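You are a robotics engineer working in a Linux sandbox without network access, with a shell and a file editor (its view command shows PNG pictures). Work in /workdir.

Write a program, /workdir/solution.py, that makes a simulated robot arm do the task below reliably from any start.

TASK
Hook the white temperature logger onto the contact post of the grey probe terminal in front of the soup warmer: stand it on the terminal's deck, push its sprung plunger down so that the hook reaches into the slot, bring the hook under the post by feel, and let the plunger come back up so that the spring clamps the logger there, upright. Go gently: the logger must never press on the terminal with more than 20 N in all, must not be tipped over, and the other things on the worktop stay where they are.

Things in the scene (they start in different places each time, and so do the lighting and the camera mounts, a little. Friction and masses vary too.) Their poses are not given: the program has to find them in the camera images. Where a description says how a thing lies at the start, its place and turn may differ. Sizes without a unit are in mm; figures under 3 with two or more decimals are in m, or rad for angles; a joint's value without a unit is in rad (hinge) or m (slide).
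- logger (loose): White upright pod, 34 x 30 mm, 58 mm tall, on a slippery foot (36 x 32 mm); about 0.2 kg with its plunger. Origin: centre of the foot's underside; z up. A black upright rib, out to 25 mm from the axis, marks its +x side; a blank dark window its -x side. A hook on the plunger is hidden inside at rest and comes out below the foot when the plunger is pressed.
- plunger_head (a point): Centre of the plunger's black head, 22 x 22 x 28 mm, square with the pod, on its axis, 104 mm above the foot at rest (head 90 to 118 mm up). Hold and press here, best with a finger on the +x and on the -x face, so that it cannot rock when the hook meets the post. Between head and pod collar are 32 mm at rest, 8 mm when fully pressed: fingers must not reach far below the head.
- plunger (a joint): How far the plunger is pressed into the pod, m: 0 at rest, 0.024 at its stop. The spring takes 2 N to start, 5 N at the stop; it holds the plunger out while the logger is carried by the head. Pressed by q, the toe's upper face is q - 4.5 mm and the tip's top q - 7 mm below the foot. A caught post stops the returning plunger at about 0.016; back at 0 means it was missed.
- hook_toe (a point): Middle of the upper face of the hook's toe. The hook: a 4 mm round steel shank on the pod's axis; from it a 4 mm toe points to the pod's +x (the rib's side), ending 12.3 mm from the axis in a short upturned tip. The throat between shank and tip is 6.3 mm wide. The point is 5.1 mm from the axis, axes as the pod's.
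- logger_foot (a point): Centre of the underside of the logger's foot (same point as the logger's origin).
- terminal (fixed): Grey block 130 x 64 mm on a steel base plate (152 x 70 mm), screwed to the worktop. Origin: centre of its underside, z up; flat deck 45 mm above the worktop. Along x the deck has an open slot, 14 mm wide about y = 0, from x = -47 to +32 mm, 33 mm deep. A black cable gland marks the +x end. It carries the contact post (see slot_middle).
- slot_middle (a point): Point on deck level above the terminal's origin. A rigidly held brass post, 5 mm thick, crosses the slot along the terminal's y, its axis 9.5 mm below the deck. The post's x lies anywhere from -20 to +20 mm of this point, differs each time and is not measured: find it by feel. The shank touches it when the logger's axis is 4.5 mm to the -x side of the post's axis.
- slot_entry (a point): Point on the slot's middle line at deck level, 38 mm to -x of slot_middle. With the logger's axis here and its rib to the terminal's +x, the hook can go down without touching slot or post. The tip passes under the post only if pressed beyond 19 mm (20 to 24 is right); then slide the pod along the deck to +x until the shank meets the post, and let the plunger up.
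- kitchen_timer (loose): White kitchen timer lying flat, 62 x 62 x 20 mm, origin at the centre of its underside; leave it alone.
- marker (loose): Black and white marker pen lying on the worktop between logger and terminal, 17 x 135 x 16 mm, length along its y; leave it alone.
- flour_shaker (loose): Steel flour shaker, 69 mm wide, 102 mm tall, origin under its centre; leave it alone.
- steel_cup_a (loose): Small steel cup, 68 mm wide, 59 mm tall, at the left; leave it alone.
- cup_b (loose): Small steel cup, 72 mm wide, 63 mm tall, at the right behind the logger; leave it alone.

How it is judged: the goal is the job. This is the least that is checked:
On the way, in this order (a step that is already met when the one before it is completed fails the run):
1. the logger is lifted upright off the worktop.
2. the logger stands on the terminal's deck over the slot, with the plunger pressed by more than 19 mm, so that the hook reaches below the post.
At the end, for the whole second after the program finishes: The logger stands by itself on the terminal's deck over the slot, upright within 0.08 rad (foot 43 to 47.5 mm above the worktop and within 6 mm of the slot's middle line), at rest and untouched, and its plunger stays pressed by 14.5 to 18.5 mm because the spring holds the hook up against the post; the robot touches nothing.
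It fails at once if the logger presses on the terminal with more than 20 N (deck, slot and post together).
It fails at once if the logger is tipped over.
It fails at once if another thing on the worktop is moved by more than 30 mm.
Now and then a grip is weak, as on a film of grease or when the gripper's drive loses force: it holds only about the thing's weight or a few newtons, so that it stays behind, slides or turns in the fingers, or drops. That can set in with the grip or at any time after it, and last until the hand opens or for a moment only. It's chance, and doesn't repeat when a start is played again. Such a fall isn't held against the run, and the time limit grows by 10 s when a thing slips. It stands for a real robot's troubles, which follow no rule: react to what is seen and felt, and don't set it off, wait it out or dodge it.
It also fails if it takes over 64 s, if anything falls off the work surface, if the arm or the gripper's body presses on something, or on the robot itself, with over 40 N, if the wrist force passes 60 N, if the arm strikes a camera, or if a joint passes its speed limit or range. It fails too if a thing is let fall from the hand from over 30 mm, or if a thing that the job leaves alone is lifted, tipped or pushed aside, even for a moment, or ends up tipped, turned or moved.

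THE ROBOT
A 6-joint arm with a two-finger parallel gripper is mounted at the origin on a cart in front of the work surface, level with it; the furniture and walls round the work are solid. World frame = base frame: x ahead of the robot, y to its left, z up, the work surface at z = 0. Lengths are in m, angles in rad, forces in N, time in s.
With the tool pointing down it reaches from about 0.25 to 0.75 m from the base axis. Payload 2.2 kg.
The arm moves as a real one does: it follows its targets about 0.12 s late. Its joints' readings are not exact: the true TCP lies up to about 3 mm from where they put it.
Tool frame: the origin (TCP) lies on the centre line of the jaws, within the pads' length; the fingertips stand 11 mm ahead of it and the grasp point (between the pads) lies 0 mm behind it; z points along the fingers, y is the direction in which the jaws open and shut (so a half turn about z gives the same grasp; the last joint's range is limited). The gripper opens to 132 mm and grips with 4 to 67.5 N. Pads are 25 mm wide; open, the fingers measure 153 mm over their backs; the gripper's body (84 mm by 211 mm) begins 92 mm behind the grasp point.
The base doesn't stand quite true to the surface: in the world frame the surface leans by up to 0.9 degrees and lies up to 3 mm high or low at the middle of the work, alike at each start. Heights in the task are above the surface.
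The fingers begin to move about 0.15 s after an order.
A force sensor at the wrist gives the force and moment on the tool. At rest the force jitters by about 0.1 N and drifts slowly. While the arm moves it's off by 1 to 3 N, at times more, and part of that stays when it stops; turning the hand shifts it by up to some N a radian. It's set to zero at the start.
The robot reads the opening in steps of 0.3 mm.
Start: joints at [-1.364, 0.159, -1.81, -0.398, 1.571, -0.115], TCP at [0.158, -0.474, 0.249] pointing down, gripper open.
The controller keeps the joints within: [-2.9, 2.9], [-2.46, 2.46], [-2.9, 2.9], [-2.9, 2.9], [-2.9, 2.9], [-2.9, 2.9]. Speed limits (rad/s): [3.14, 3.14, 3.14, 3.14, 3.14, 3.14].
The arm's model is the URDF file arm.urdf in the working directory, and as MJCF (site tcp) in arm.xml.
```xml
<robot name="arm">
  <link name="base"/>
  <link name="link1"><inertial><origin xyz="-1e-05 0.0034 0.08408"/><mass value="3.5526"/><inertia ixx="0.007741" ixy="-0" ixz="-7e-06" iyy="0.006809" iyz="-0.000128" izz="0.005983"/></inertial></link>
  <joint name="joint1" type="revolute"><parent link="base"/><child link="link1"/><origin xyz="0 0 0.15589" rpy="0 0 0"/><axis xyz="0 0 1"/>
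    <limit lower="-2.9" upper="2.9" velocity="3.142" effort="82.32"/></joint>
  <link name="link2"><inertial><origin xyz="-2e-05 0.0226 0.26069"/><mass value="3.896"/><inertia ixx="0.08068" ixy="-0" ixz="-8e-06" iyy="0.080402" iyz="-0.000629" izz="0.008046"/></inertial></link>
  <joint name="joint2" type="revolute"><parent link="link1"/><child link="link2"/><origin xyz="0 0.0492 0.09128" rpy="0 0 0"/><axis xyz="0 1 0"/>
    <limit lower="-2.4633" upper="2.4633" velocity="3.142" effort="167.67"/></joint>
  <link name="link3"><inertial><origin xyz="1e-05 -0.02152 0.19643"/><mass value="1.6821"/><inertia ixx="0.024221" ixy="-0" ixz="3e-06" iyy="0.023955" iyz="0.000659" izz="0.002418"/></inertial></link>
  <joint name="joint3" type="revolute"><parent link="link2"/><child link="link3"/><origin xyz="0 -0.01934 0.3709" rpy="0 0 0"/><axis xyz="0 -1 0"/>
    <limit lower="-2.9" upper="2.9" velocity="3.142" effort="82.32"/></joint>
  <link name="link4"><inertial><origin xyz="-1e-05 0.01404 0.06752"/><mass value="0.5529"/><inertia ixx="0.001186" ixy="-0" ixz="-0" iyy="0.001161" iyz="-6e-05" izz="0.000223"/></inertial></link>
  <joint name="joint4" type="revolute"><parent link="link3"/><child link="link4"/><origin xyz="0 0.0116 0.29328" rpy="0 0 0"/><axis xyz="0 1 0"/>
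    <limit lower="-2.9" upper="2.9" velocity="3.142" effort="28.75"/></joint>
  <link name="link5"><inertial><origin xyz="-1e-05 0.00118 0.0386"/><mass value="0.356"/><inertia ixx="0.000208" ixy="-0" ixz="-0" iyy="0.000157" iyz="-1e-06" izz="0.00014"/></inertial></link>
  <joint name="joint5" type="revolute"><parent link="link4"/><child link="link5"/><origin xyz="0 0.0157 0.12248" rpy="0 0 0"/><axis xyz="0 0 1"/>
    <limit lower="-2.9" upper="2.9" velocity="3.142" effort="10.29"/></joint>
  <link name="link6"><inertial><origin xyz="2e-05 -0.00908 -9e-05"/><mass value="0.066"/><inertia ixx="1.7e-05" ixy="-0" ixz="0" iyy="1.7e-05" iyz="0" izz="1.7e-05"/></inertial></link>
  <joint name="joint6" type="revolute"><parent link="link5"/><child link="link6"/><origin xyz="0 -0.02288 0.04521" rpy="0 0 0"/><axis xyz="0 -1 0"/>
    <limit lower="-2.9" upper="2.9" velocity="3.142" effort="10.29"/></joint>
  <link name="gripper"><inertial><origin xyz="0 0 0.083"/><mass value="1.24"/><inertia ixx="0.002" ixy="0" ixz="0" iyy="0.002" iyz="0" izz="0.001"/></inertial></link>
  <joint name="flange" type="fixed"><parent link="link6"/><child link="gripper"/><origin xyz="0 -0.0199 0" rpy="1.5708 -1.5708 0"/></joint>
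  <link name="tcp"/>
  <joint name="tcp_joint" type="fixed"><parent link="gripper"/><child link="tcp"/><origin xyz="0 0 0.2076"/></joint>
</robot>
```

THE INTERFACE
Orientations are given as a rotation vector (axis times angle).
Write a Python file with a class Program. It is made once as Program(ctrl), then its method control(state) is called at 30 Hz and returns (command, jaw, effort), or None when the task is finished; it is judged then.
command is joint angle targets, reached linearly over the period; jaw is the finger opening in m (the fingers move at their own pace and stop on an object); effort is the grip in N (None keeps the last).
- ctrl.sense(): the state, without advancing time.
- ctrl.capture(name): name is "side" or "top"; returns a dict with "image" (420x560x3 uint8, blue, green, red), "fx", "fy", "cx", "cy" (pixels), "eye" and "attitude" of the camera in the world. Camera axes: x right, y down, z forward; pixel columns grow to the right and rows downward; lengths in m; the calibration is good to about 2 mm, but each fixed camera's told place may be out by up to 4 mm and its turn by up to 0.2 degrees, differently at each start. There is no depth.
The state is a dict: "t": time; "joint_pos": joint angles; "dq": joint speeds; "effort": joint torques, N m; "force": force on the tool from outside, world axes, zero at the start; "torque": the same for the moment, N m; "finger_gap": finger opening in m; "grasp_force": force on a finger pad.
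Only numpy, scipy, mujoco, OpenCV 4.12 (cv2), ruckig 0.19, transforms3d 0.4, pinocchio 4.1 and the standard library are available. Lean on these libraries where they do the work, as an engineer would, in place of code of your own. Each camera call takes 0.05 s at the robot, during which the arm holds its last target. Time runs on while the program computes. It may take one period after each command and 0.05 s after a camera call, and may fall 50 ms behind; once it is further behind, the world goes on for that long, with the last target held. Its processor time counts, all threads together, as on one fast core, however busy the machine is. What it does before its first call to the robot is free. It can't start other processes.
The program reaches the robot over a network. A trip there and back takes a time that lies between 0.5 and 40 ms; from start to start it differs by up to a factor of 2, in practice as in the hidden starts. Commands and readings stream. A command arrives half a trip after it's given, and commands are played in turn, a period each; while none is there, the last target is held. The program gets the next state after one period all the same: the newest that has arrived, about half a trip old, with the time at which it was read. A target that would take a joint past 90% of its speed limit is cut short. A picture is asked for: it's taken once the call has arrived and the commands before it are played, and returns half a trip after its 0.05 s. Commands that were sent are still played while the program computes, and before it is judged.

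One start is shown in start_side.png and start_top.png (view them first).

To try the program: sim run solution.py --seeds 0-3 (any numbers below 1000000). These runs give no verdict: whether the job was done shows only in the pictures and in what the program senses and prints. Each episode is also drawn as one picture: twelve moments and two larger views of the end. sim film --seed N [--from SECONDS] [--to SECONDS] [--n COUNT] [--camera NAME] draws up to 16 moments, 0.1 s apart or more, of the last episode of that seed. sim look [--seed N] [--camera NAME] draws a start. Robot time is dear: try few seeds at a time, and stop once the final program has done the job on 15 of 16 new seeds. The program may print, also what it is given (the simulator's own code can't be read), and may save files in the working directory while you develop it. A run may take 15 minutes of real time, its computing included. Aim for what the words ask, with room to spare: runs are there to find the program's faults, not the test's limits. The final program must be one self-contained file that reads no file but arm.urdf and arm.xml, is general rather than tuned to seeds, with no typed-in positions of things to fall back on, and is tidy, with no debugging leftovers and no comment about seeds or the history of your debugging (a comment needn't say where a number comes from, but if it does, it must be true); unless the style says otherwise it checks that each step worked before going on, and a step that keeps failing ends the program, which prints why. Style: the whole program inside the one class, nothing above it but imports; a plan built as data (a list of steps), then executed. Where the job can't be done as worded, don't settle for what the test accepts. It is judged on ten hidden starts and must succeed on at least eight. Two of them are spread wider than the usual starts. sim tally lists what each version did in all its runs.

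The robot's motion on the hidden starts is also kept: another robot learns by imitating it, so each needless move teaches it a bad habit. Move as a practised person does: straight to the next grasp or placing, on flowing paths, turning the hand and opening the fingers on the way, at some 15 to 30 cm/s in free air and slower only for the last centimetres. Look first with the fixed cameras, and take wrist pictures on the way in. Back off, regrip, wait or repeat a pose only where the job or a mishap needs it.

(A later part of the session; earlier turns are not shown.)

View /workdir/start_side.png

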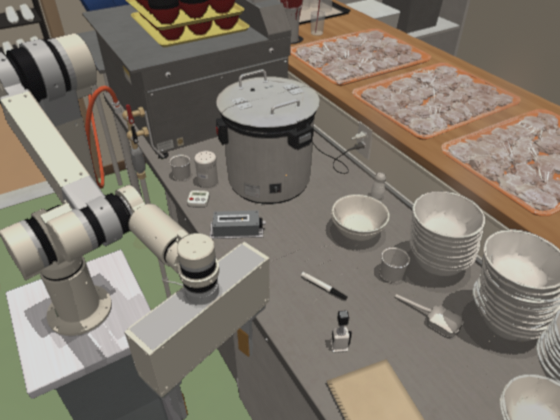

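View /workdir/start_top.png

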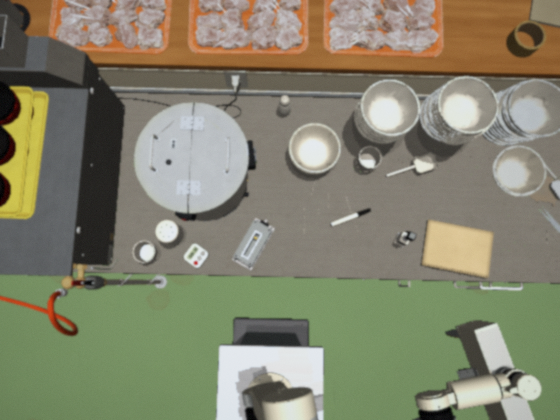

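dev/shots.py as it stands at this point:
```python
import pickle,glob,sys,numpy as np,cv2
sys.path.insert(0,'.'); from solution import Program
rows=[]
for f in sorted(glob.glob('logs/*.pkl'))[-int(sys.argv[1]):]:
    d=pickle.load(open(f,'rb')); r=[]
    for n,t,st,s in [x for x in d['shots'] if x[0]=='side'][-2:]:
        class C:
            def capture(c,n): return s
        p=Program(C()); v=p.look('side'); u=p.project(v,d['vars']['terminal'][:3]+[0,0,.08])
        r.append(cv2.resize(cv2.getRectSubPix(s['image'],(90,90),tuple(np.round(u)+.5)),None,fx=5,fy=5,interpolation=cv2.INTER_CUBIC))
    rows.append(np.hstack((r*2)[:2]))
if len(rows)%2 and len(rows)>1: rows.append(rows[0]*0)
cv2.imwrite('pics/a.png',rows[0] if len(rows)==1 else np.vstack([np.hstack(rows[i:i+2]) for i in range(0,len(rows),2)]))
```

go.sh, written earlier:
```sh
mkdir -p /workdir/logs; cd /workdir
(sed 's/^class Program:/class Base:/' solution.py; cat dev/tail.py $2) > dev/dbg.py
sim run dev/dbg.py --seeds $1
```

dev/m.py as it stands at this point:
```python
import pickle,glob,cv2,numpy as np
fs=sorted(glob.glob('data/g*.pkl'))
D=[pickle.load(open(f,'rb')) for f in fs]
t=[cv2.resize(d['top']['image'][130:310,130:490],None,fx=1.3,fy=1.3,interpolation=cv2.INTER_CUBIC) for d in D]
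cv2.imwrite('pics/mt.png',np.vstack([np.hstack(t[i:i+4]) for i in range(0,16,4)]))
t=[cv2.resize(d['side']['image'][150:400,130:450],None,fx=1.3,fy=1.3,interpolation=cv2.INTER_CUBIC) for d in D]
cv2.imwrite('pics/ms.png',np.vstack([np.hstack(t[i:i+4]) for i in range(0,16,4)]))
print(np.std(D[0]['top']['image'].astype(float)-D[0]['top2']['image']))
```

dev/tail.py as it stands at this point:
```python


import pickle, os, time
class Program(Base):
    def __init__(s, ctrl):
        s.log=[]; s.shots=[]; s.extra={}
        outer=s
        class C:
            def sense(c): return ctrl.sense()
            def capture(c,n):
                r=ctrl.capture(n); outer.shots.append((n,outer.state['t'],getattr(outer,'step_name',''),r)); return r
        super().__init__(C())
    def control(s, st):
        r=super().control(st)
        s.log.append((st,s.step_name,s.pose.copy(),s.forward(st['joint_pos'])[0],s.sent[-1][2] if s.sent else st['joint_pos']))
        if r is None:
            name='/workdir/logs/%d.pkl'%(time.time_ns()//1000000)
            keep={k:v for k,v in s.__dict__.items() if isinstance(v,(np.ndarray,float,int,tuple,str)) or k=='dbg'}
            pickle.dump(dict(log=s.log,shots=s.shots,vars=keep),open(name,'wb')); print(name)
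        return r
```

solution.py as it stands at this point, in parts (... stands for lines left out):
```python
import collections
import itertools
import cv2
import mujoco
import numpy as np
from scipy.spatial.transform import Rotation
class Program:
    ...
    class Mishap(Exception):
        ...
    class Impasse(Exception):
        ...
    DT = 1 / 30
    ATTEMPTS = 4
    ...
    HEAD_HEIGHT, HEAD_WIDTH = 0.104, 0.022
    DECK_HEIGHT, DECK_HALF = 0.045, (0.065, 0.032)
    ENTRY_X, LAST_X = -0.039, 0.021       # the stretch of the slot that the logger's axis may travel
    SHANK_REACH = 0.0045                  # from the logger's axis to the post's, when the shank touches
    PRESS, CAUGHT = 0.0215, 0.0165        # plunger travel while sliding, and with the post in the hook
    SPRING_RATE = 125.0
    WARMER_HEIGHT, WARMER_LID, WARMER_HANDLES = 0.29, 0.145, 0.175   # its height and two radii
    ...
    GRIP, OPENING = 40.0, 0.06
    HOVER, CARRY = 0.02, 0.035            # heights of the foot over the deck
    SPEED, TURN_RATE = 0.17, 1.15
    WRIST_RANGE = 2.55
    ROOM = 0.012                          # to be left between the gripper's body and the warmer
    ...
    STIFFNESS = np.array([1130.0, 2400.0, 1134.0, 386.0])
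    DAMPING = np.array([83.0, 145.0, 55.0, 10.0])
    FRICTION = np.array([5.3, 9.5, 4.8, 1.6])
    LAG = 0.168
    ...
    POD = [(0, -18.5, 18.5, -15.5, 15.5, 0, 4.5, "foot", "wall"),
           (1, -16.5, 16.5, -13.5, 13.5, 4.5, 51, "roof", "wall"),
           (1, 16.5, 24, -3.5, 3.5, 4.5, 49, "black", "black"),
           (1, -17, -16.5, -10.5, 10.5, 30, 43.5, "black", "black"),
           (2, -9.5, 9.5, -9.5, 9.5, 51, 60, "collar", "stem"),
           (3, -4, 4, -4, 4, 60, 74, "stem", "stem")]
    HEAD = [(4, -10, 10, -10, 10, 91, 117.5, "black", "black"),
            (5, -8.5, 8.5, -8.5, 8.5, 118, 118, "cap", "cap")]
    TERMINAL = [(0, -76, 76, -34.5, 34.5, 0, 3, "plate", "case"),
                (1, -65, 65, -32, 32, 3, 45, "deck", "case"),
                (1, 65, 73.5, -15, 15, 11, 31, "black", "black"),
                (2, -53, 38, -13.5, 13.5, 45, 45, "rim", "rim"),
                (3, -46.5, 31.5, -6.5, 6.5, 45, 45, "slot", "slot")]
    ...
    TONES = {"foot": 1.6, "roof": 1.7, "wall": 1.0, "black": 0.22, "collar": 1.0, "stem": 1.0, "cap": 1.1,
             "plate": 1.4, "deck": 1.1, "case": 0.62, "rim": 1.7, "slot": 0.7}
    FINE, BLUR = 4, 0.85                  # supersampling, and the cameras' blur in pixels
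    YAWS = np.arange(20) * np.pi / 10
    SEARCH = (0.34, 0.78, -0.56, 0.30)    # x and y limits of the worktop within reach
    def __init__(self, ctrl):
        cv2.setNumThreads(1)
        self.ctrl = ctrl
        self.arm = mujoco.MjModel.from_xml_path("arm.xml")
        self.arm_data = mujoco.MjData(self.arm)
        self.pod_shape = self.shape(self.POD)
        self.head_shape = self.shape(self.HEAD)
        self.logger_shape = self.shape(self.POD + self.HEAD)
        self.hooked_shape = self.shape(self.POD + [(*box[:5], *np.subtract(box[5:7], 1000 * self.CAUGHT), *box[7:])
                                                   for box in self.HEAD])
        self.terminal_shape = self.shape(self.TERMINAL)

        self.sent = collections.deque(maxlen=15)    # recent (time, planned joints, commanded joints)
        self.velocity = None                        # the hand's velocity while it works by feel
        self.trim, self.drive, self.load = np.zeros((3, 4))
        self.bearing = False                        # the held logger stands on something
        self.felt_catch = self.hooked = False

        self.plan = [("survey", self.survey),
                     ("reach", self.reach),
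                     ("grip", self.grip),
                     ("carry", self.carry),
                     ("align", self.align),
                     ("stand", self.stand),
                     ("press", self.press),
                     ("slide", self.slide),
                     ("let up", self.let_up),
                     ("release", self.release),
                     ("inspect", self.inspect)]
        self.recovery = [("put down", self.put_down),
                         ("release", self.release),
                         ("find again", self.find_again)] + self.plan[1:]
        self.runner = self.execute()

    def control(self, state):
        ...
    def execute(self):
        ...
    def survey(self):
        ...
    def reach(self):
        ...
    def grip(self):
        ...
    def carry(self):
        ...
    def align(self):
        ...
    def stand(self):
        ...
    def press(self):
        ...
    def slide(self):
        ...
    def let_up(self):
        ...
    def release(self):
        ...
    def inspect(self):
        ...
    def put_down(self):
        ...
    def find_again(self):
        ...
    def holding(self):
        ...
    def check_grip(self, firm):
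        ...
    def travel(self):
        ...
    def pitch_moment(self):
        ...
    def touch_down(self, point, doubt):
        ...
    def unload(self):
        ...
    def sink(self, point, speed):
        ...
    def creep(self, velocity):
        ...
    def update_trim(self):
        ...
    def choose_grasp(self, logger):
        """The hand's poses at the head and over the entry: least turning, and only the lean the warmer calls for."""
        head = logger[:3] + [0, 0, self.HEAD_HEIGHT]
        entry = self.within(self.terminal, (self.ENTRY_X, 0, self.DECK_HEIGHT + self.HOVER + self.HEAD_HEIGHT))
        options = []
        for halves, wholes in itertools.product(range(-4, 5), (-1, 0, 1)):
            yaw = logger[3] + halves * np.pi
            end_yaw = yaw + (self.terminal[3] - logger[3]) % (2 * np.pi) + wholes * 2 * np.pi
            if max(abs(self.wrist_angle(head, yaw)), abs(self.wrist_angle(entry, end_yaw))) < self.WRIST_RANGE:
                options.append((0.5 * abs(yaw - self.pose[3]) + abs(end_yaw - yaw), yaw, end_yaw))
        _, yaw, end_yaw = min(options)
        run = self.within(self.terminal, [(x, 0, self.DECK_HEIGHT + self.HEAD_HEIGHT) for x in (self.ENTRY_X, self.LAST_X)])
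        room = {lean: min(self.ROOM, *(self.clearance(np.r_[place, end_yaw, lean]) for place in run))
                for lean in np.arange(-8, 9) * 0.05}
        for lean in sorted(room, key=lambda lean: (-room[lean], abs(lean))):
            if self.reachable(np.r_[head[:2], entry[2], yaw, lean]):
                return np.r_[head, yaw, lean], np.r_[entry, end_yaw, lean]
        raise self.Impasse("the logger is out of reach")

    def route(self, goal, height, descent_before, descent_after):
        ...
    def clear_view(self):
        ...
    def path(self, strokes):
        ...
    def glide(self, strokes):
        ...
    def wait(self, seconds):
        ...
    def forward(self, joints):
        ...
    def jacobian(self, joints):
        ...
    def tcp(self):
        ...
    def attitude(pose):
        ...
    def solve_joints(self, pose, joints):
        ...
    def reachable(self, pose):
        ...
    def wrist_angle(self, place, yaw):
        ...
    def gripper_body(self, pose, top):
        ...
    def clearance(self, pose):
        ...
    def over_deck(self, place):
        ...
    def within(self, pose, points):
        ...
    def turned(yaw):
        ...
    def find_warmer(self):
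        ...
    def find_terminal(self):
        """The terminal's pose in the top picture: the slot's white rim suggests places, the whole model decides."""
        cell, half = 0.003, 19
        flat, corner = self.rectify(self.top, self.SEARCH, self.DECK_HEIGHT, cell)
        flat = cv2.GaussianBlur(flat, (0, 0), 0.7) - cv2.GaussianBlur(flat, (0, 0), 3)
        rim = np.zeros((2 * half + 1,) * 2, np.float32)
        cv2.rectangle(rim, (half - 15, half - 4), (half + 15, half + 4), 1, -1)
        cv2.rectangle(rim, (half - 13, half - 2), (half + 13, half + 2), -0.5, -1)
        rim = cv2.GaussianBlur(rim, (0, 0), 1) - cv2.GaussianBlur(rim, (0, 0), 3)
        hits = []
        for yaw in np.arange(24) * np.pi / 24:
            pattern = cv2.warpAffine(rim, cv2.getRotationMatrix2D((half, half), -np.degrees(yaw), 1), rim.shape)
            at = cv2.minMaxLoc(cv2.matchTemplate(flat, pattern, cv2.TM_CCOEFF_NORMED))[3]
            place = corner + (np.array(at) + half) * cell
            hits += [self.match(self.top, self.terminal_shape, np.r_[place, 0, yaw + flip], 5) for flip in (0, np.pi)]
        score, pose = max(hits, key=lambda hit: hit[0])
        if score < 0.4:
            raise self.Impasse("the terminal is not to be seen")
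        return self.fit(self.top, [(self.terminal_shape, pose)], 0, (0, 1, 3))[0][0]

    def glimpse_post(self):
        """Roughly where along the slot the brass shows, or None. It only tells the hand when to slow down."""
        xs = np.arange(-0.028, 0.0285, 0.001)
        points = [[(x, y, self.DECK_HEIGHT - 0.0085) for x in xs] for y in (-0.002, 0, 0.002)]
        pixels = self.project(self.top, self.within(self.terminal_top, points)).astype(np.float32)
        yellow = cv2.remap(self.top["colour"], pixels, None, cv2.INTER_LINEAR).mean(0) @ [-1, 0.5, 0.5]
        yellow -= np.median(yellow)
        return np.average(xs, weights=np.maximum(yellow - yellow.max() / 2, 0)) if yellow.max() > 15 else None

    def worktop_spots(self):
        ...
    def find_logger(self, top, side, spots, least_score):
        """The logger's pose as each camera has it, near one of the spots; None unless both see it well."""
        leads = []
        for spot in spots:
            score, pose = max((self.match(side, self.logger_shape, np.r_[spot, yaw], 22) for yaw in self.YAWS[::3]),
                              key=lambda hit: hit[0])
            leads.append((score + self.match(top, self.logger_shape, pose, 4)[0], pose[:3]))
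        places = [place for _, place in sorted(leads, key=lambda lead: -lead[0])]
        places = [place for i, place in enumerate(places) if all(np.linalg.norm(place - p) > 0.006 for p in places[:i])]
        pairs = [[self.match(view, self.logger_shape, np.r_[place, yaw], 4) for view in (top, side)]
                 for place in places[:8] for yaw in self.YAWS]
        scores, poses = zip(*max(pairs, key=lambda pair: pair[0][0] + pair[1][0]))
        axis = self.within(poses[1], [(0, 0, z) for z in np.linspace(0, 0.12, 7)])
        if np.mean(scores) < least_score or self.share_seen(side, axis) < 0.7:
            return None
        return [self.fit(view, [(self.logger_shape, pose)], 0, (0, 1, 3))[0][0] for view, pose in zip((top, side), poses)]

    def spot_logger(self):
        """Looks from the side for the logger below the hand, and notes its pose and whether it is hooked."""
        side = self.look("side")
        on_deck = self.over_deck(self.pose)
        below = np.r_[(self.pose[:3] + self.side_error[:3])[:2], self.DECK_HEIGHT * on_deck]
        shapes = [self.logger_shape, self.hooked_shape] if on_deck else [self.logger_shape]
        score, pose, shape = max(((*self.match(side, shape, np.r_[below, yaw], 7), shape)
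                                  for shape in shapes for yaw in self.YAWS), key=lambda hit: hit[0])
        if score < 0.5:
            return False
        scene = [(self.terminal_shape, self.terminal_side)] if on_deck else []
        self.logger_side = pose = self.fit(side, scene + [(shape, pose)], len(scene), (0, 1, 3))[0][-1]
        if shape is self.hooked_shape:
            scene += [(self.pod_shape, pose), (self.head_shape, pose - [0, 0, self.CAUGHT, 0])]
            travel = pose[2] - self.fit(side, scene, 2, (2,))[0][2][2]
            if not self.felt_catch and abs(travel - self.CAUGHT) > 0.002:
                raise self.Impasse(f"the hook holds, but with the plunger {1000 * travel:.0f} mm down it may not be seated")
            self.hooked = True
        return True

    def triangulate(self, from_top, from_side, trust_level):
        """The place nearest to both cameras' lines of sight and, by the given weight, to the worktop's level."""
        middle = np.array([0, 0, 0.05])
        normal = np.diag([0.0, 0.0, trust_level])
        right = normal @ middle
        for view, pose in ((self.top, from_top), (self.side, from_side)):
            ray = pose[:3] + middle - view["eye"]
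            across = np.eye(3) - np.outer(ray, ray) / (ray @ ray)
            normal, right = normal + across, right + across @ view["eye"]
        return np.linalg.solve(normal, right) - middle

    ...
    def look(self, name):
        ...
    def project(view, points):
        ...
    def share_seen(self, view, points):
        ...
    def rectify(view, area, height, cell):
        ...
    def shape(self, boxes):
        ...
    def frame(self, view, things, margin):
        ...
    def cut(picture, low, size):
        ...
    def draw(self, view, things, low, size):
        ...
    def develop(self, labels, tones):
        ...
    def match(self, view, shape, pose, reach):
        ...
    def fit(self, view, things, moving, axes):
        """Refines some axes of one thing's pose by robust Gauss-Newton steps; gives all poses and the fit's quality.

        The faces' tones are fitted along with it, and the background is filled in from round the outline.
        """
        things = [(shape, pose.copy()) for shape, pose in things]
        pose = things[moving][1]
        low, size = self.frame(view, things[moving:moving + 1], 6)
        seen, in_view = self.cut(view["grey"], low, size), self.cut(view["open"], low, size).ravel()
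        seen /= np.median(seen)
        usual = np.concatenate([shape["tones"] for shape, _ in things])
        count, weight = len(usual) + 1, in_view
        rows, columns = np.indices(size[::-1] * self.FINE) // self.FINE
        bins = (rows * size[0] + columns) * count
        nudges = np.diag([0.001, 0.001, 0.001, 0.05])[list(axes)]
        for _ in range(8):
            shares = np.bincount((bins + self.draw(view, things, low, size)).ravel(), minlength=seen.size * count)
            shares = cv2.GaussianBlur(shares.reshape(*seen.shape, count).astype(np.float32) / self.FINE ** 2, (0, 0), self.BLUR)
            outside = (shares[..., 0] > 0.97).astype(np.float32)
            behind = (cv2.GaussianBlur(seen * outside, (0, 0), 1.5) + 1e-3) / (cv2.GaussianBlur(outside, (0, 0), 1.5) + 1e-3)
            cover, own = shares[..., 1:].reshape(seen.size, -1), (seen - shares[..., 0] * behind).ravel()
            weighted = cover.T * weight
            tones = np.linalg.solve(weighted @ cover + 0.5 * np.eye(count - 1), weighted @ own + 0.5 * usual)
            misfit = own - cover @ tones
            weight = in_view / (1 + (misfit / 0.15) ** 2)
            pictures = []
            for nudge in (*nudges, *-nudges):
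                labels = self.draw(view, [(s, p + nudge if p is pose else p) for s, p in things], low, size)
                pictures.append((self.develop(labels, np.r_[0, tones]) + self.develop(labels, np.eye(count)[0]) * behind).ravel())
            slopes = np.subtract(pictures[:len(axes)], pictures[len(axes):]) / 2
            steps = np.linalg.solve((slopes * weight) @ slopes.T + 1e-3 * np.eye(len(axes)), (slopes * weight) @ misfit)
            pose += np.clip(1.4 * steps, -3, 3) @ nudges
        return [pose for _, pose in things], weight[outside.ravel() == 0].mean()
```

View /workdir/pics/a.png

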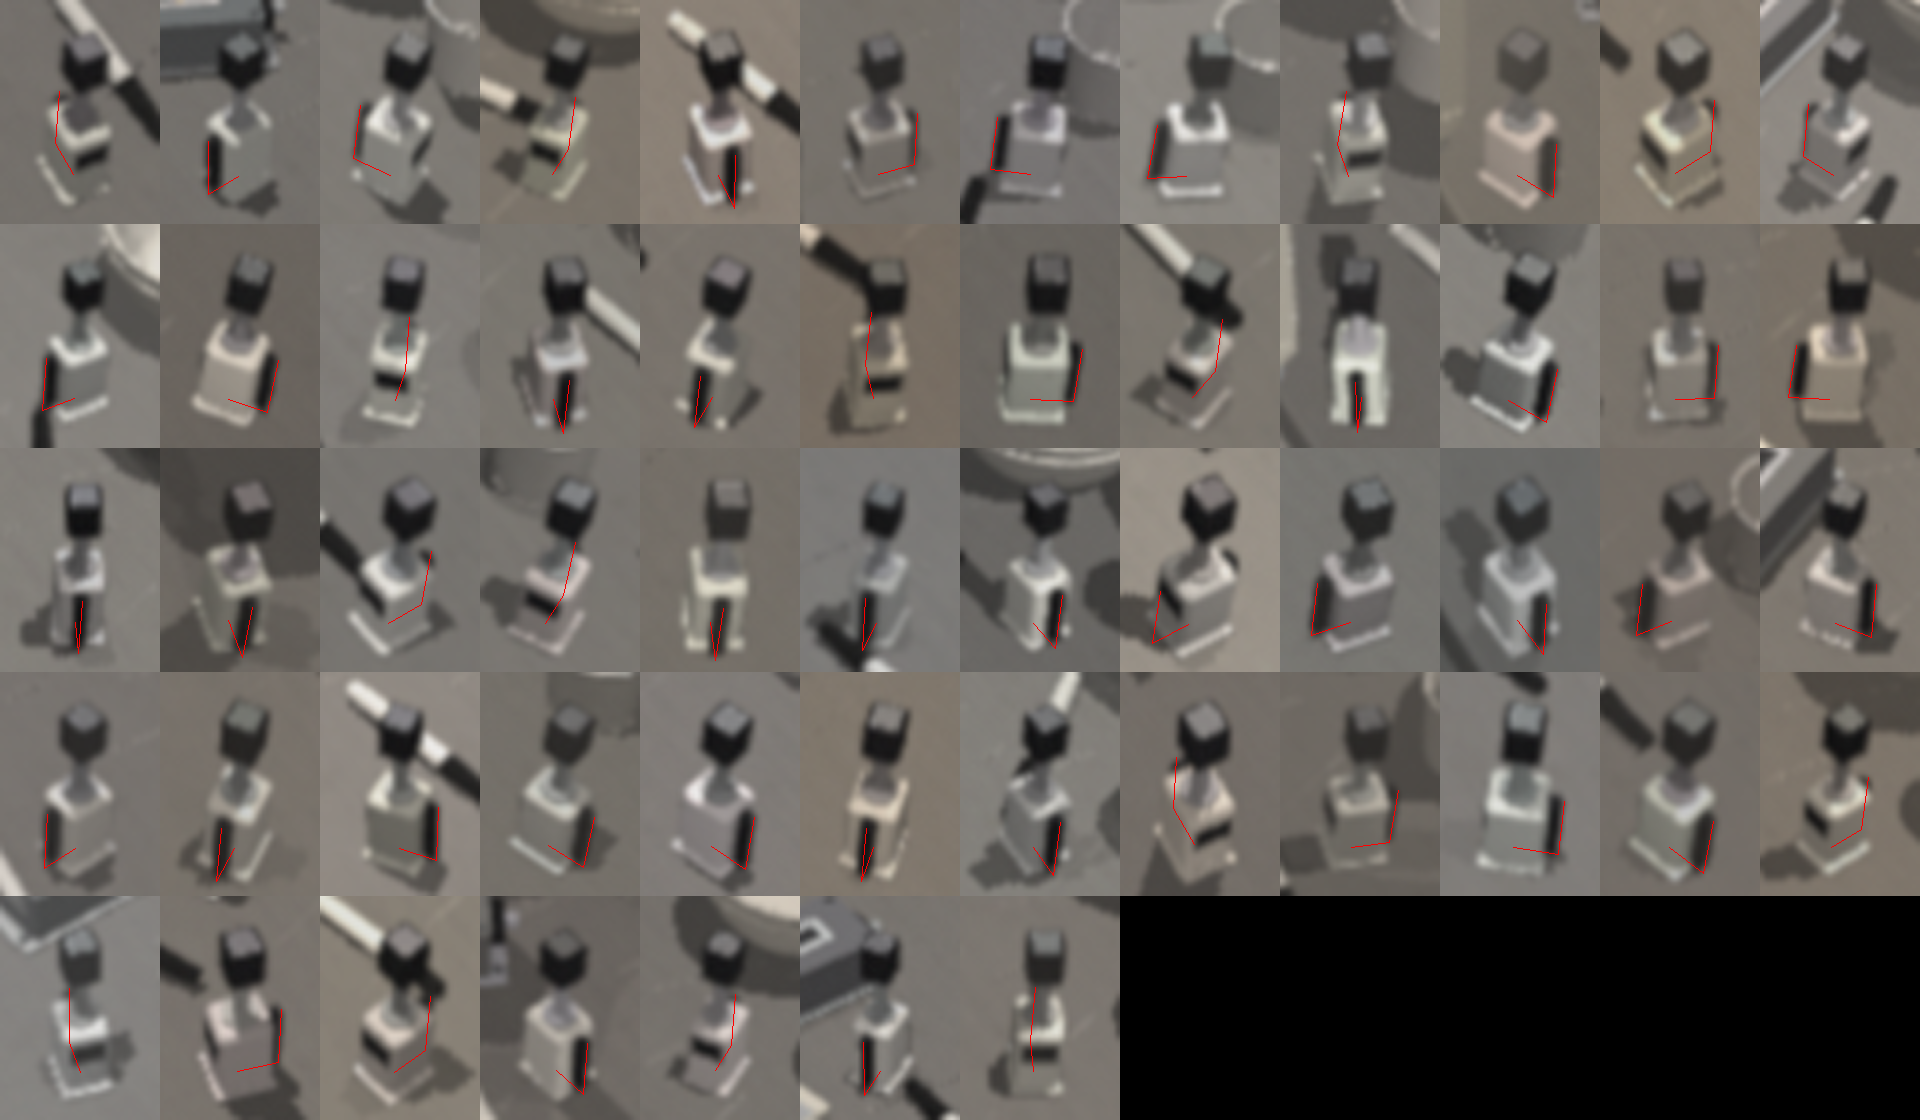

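```bash
cd /workdir; cat > dev/quad.py <<'E'
import pickle,glob,cv2,numpy as np,time,sys
sys.path.insert(0,'.')
src=open('solution.py').read().replace("weight[outside.ravel() == 0].mean()","(weight[outside.ravel() == 0].mean(), -np.log1p((misfit/.15)**2)@in_view,tones)"); exec(src)
np.set_printoptions(precision=2,suppress=True,linewidth=200)
for i,f in enumerate(sorted(glob.glob('data/g*.pkl'))):
    d=pickle.load(open(f,'rb'))
    class C:
        def capture(s,n): return d[n]
        def sense(s): return d['st']
    p=Program(C()); p.control(d['st'])
    if not hasattr(p,'hover'): continue
    L=p.logger_side; Q=np.array([[p.fit(v,[(p.logger_shape,p.match(v,p.logger_shape,L+[0,0,0,k*np.pi/2],4)[1])],0,(0,1,3))[1][:2] for v in(p.top,p.side)] for k in range(4)])
    T=np.array([p.fit(p.top,[(p.terminal_shape,p.match(p.top,p.terminal_shape,p.terminal_top+[0,0,0,a],6)[1])],0,(0,1,3))[1][:2] for a in(0,np.pi)])
    M=Q[0]-Q[1:].max(0); S=Q.sum(1)
    print(i,'side',M[1],'top',M[0],'both',S[0]-S[1:].max(0),S[:,1].argmax(),'term',T[0]-T[1])
E
OMP_NUM_THREADS=1 python dev/quad.py
```

View /workdir/pics/fail40.png

```text
0 side [  0.07 127.07] top [ 0.05 31.13] both [  0.12 158.19] 0 term [  0.03 126.87]
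1 side [  0.1  153.94] top [ 0.08 47.54] both [  0.18 201.48] 0 term [-0.01 27.42]
2 side [  0.1  190.82] top [ 0.07 52.51] both [  0.17 243.33] 0 term [ 0.02 92.83]
3 side [  0.09 150.99] top [ 0.07 52.18] both [  0.16 203.17] 0 term [ 0.01 94.33]
4 side [  0.1  177.78] top [-0.   19.97] both [  0.15 203.68] 0 term [-0.   65.68]
5 side [  0.09 144.77] top [ 0.05 28.85] both [  0.16 183.94] 0 term [  0.03 100.81]
6 side [  0.09 172.95] top [ 0.05 26.21] both [  0.14 199.16] 0 term [  0.02 111.31]
7 side [  0.08 129.  ] top [ 0.05 41.83] both [  0.13 170.83] 0 term [  0.03 169.24]
8 side [  0.11 200.61] top [ 0.07 56.64] both [  0.18 257.26] 0 term [ 0.03 76.81]
9 side [ 0.07 99.97] top [-0.01  2.59] both [  0.08 102.56] 0 term [  0.03 115.39]
10 side [  0.07 147.57] top [ 0.08 45.67] both [  0.15 216.83] 0 term [  0.02 128.02]
11 side [  0.08 145.31] top [0.03 7.26] both [  0.12 152.58] 0 term [  0.07 203.38]
12 side [  0.07 101.17] top [ 0.04 19.89] both [  0.11 121.06] 0 term [  0.04 209.15]
13 side [  0.09 174.13] top [ 0.07 44.76] both [  0.15 218.89] 0 term [  0.03 117.91]
14 side [  0.1  192.53] top [ 0.04 21.73] both [  0.18 251.58] 0 term [-0.02 48.31]
15 side [  0.1  187.57] top [ 0.03 18.  ] both [  0.15 212.19] 0 term [  0.05 145.91]
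16 side [  0.1  184.26] top [ -0.02 -23.19] both [  0.11 194.96] 0 term [  0.03 139.48]
17 side [  0.1  175.79] top [ 0.07 44.08] both [  0.16 219.87] 0 term [ 0.02 99.09]
18 side [  0.09 217.1 ] top [ 0.06 49.03] both [  0.16 266.14] 0 term [ 0.   88.01]
19 side [  0.07 128.91] top [ 0.06 43.32] both [  0.14 172.95] 0 term [  0.04 154.36]
20 side [  0.1  270.95] top [0.02 7.09] both [  0.15 290.76] 0 term [  0.03 116.52]
21 side [  0.09 201.42] top [ 0.03 12.67] both [  0.12 214.08] 0 term [  0.08 214.26]
22 side [  0.08 145.46] top [ 0.06 35.94] both [  0.15 181.4 ] 0 term [  0.02 122.88]
23 side [  0.06 121.7 ] top [ 0.07 45.21] both [  0.13 166.9 ] 0 term [  0.03 128.75]
24 side [  0.09 143.63] top [ 0.07 28.61] both [  0.16 194.23] 0 term [  0.03 111.18]
25 side [  0.12 252.26] top [ 0.1  81.32] both [  0.22 333.58] 0 term [  0.05 200.92]
26 side [  0.07 201.34] top [ 0.05 34.44] both [  0.16 282.74] 0 term [  0.04 155.37]
27 side [  0.09 179.19] top [ 0.1 68.7] both [  0.19 255.07] 0 term [  0.04 143.11]
28 side [  0.11 226.6 ] top [-0.01 -0.65] both [  0.14 251.66] 0 term [  0.07 265.62]
29 side [  0.1  137.99] top [ 0.08 33.78] both [  0.18 181.8 ] 0 term [  0.02 105.02]
30 side [  0.09 216.92] top [0.03 4.92] both [  0.16 260.74] 0 term [  0.01 150.6 ]
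31 side [ -0.04 -71.74] top [ -0.05 -24.8 ] both [ -0.09 -96.54] 2 term [  0.02 127.38]
32 side [  0.09 146.8 ] top [ 0.05 42.62] both [  0.14 189.42] 0 term [  0.02 139.49]
33 side [  0.1  230.15] top [ 0.05 34.36] both [  0.15 264.51] 0 term [  0.04 113.24]
34 side [ 0.06 89.71] top [ 0.05 31.89] both [  0.11 121.61] 0 term [ 0.01 96.99]
35 side [  0.11 146.34] top [ 0.08 49.7 ] both [  0.19 207.92] 0 term [  0.04 143.6 ]
36 side [  0.08 119.87] top [ 0.07 17.68] both [  0.19 159.34] 0 term [ 0.   77.07]
37 side [  0.1  187.37] top [ 0.1  46.12] both [  0.2  255.32] 0 term [  0.05 152.31]
38 side [  0.12 182.04] top [ 0.07 36.5 ] both [  0.18 218.53] 0 term [  0.02 124.43]
39 side [  0.08 118.61] top [ 0.1  60.35] both [  0.18 192.17] 0 term [  0.05 215.31]
41 side [  0.11 187.03] top [ 0.08 60.36] both [  0.19 247.4 ] 0 term [-0.01 42.77]
42 side [  0.11 214.46] top [-0.02 -3.15] both [  0.16 246.7 ] 0 term [ 0.02 95.49]
43 side [  0.08 132.73] top [ 0.08 46.36] both [  0.16 179.09] 0 term [  0.04 152.72]
44 side [  0.09 215.19] top [ 0.04 48.17] both [  0.13 263.36] 0 term [  0.05 164.89]
45 side [  0.08 134.23] top [ 0.07 40.16] both [  0.15 174.38] 0 term [  0.06 235.74]
46 side [  0.05 121.04] top [ 0.07 55.12] both [  0.13 231.19] 0 term [  0.03 160.82]
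47 side [  0.1  169.99] top [ 0.02 12.8 ] both [  0.12 182.79] 0 term [ 0.01 96.01]
48 side [  0.09 141.34] top [ 0.05 24.26] both [  0.14 175.35] 0 term [  0.04 146.84]
49 side [  0.08 136.61] top [ 0.07 36.29] both [  0.16 172.9 ] 0 term [  0.03 131.82]
50 side [  0.1  241.21] top [ 0.1 53.2] both [  0.2  309.31] 0 term [ 0.02 98.98]
51 side [  0.07 176.64] top [0.02 1.4 ] both [  0.16 231.39] 0 term [  0.03 125.52]
52 side [  0.12 211.72] top [ 0.06 41.8 ] both [  0.18 257.6 ] 0 term [  0.06 213.97]
53 side [  0.06 117.67] top [ 0.07 42.74] both [  0.13 160.41] 0 term [  0.02 135.49]
54 side [  0.1  164.05] top [ 0.03 16.54] both [  0.15 192.46] 0 term [  0.04 147.23]
55 side [  0.1  149.93] top [ 0.06 37.22] both [  0.15 187.15] 0 term [  0.07 185.72]
```

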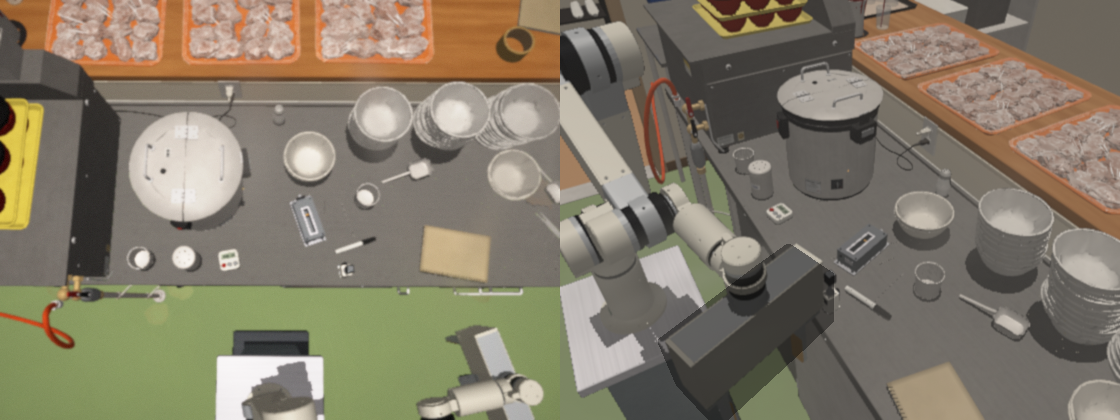

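```bash
cd /workdir; python - <<'E'
s=open('solution.py').read()
def rep(a,b):
    global s
    assert s.count(a)==1,a
    s=s.replace(a,b)
rep("weight[outside.ravel() == 0].mean()","-np.log1p((misfit / 0.15) ** 2) @ in_view")
rep("return self.fit(self.top, [(self.terminal_shape, pose)], 0, (0, 1, 3))[0][0]","return self.settle(self.top, [], self.terminal_shape, pose, 2)")
rep("""        return [self.fit(view, [(self.logger_shape, pose)], 0, (0, 1, 3))[0][0] for view, pose in zip((top, side), poses)]
""","""        from_side = self.settle(side, [], self.logger_shape, poses[1], 4)
        return self.settle(top, [], self.logger_shape, np.r_[poses[0][:3], from_side[3]], 1), from_side
""")
rep("self.fit(side, scene + [(shape, pose)], len(scene), (0, 1, 3))[0][-1]","self.settle(side, scene, shape, pose, 4)")
rep("""    def triangulate(""",'''    def settle(self, view, scene, shape, pose, ways):
        """Fits a thing in front of the scene, trying each of the ways round that it could be mistaken for."""
        tries = []
        for turn in np.arange(ways) * 2 * np.pi / ways:
            score, guess = self.match(view, shape, pose + [0, 0, 0, turn], 5)
            poses, quality = self.fit(view, scene + [(shape, guess)], len(scene), (0, 1, 3))
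            tries.append((quality + 400 * score, poses[-1]))
        return max(tries, key=lambda tried: tried[0])[1]

    def triangulate(''')
rep("""        run = self.within(self.terminal, [(x, 0, self.DECK_HEIGHT + self.HEAD_HEIGHT) for x in (self.ENTRY_X, self.LAST_X)])
""","""        last_x = self.LAST_X if self.post_x is None else self.post_x
        run = self.within(self.terminal, [(x, 0, self.DECK_HEIGHT + self.HEAD_HEIGHT) for x in (self.ENTRY_X, last_x)])
""")
rep("Roughly where along the slot the brass shows, or None. It only tells the hand when to slow down.","Roughly where along the slot the brass shows, or None: where to expect the post, which is found by feel.")
open('solution.py','w').write(s)
E
OMP_NUM_THREADS=1 python dev/off.py | cut -c1-75 | sed -n '1,3p;32p'
cat > dev/tail.py <<'E'


import pickle, os, time
class Program(Base):
    def __init__(s, ctrl):
        s.log=[]; s.shots=[]; s.step_name=''; s.notes=[]
        class C:
            def sense(c): return ctrl.sense()
            def capture(c,n):
                r=ctrl.capture(n); s.shots.append((n,s.state['t'],s.step_name,r)); return r
        super().__init__(C())
        def wrap(n,f):
            def g():
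                s.step_name=n; s.t_step=s.state['t']; s.count[n]=s.count.get(n,0)+1; s.before(n)
                yield from f() or ()
                s.after(n)
            return n,g
        s.count={}
        s.plan=[wrap(*x) for x in s.plan]; s.recovery=[wrap(*x) for x in s.recovery]
    def before(s,n): pass
    def tamper(s,r): return r
    def after(s,n):
        m=lambda x:np.round(np.array(x)*1e3,1)
        if n=='align': s.e0=s.entry.copy(); s.notes.append(f'lean {s.pose[4]:.2f} shift {m((s.entry-s.pose[:3])[:2])} sag {m(s.sag)}')
        if n=='stand': s.notes.append(f'surprise {m(s.entry[2]-s.e0[2])}')
        if n=='slide': s.notes.append(f'felt-seen {m(s.ENTRY_X+(s.tcp()-s.entry)@s.turned(s.terminal[3])[:,0]+.0045-(s.post_x or 0))} depth {m(s.travel())}')
        if n=='let up': s.notes.append(f'caught {m(s.travel())}')
        if n in('inspect','find again'): s.notes.append(f'{n}: pose {m((s.logger_side-s.terminal_side)[:3]@s.turned(s.terminal[3]))} yaw {(s.logger_side[3]-s.terminal[3]+3.14)%6.283-3.14:.2f} post {m(s.post_x or 0)}')
    def fit(s,view,things,moving,axes):
        r=super().fit(view,things,moving,axes)
        if axes==(2,): s.notes.append('cam travel %.1f'%(1e3*(r[0][1][2]-r[0][2][2])))
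        return r
    def control(s, st):
        r=super().control(st)
        s.log.append((st,s.step_name,s.pose.copy(),s.forward(st['joint_pos'])[0],s.sent[-1][2] if s.sent else st['joint_pos']))
        if r is None:
            name='/workdir/logs/%d.pkl'%(time.time_ns()//1000000)
            keep={k:v for k,v in s.__dict__.items() if isinstance(v,(np.ndarray,float,int,tuple,str))}
            pickle.dump(dict(log=s.log,shots=s.shots,vars=keep),open(name,'wb')); print(name[-12:],'; '.join(s.notes))
            return None
        return s.tamper(r)
E
bash dev/go.sh 100-105;  python dev/shots.py 6
```

View /workdir/pics/a.png

```text
0 0.44 [ 0.482 -0.301  0.     1.459] [ 0.514 -0.108  0.     0.086] sc [0.86
1 0.44 [ 0.525 -0.197  0.     3.236] [ 0.555 -0.068 -0.     5.789] sc [0.77
2 0.44 [ 0.626 -0.319  0.     2.014] [ 0.517 -0.12   0.001  5.875] sc [0.69
31 0.46 [ 0.482 -0.422  0.     6.24 ] [ 0.57  -0.084 -0.002  0.498] sc [0.5
seed 100: ran (17.25 s, 0.53 s of it while the program computed)
  peaks (forces smoothed over 0.04 s; joint_speed as a share of its limit): {'wrist_N': 5.43, 'joint_speed': 0.67}
  printed:
    The logger is hooked onto the post.
    14997285.pkl lean 0.00 shift [-1.5  7. ] sag 4.5; surprise -0.3; felt-seen 1.1 depth 21.9; caught 17.0; cam travel 15.3; inspect: pose [ 3.1  1.6 45. ] yaw -0.03 post 7.2
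seed 101: ran (16.07 s, 0.54 s of it while the program computed)
  peaks (forces smoothed over 0.04 s; joint_speed as a share of its limit): {'wrist_N': 5.53, 'joint_speed': 0.61}
  printed:
    The logger is hooked onto the post.
    14993165.pkl lean 0.30 shift [-2.9  5.3] sag 1.7; surprise 0.4; felt-seen 0.2 depth 22.0; caught 16.6; cam travel 16.5; inspect: pose [-12.7   0.7  45. ] yaw -0.15 post -8.4
seed 102: ran (16.37 s, 0.53 s of it while the program computed)
  peaks (forces smoothed over 0.04 s; joint_speed as a share of its limit): {'wrist_N': 5.24, 'joint_speed': 0.67}
  printed:
    The logger is hooked onto the post.
    14993845.pkl lean 0.00 shift [-5.2 -3.2] sag 0.0; surprise 0.6; felt-seen 0.7 depth 21.9; caught 17.0; cam travel 15.6; inspect: pose [-10.1   0.7  45. ] yaw -0.04 post -6.4
seed 103: ran (16.59 s, 0.56 s of it while the program computed)
  peaks (forces smoothed over 0.04 s; joint_speed as a share of its limit): {'wrist_N': 5.22, 'joint_speed': 0.33}
  printed:
    The logger is hooked onto the post.
    14996294.pkl lean 0.00 shift [-1.7 -2. ] sag 0.0; surprise -2.2; felt-seen 1.3 depth 21.8; caught 16.7; cam travel 16.1; inspect: pose [10.9  0.1 45. ] yaw -0.02 post 14.3
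seed 104: ran (16.08 s, 0.53 s of it while the program computed)
  peaks (forces smoothed over 0.04 s; joint_speed as a share of its limit): {'wrist_N': 5.27, 'joint_speed': 0.55}
  printed:
    The logger is hooked onto the post.
    15006880.pkl lean 0.00 shift [1.3 0. ] sag 0.6; surprise 0.0; felt-seen 1.3 depth 21.9; caught 16.5; cam travel 16.4; inspect: pose [-5.1 -0.4 45. ] yaw -0.11 post -1.0
seed 105: ran (15.93 s, 0.53 s of it while the program computed)
  peaks (forces smoothed over 0.04 s; joint_speed as a share of its limit): {'wrist_N': 5.46, 'joint_speed': 0.32}
  printed:
    The logger is hooked onto the post.
    15011093.pkl lean 0.00 shift [-1.1 -0.2] sag 0.0; surprise -0.4; felt-seen 1.2 depth 21.9; caught 16.6; cam travel 15.3; inspect: pose [ 5.2  0.3 45. ] yaw -0.04 post 8.6
seed 100 drawn, picture: /workdir/pics/film_65_100.png
seed 101 drawn, picture: /workdir/pics/film_65_101.png
seed 102 drawn, picture: /workdir/pics/film_65_102.png
seed 103 drawn, picture: /workdir/pics/film_65_103.png
seed 104 drawn, picture: /workdir/pics/film_65_104.png
seed 105 drawn, picture: /workdir/pics/film_65_105.png
6 run
Traceback (most recent call last):
  File "/workdir/dev/shots.py", line 9, in <module>
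    p=Program(C()); v=p.look('side'); u=p.project(v,d['vars']['terminal'][:3]+[0,0,.08])
                      ~~~~~~^^^^^^^^
  File "/workdir/solution.py", line 626, in look
    self.state = self.ctrl.sense()
                 ^^^^^^^^^^^^^^^
AttributeError: 'C' object has no attribute 'sense'
```

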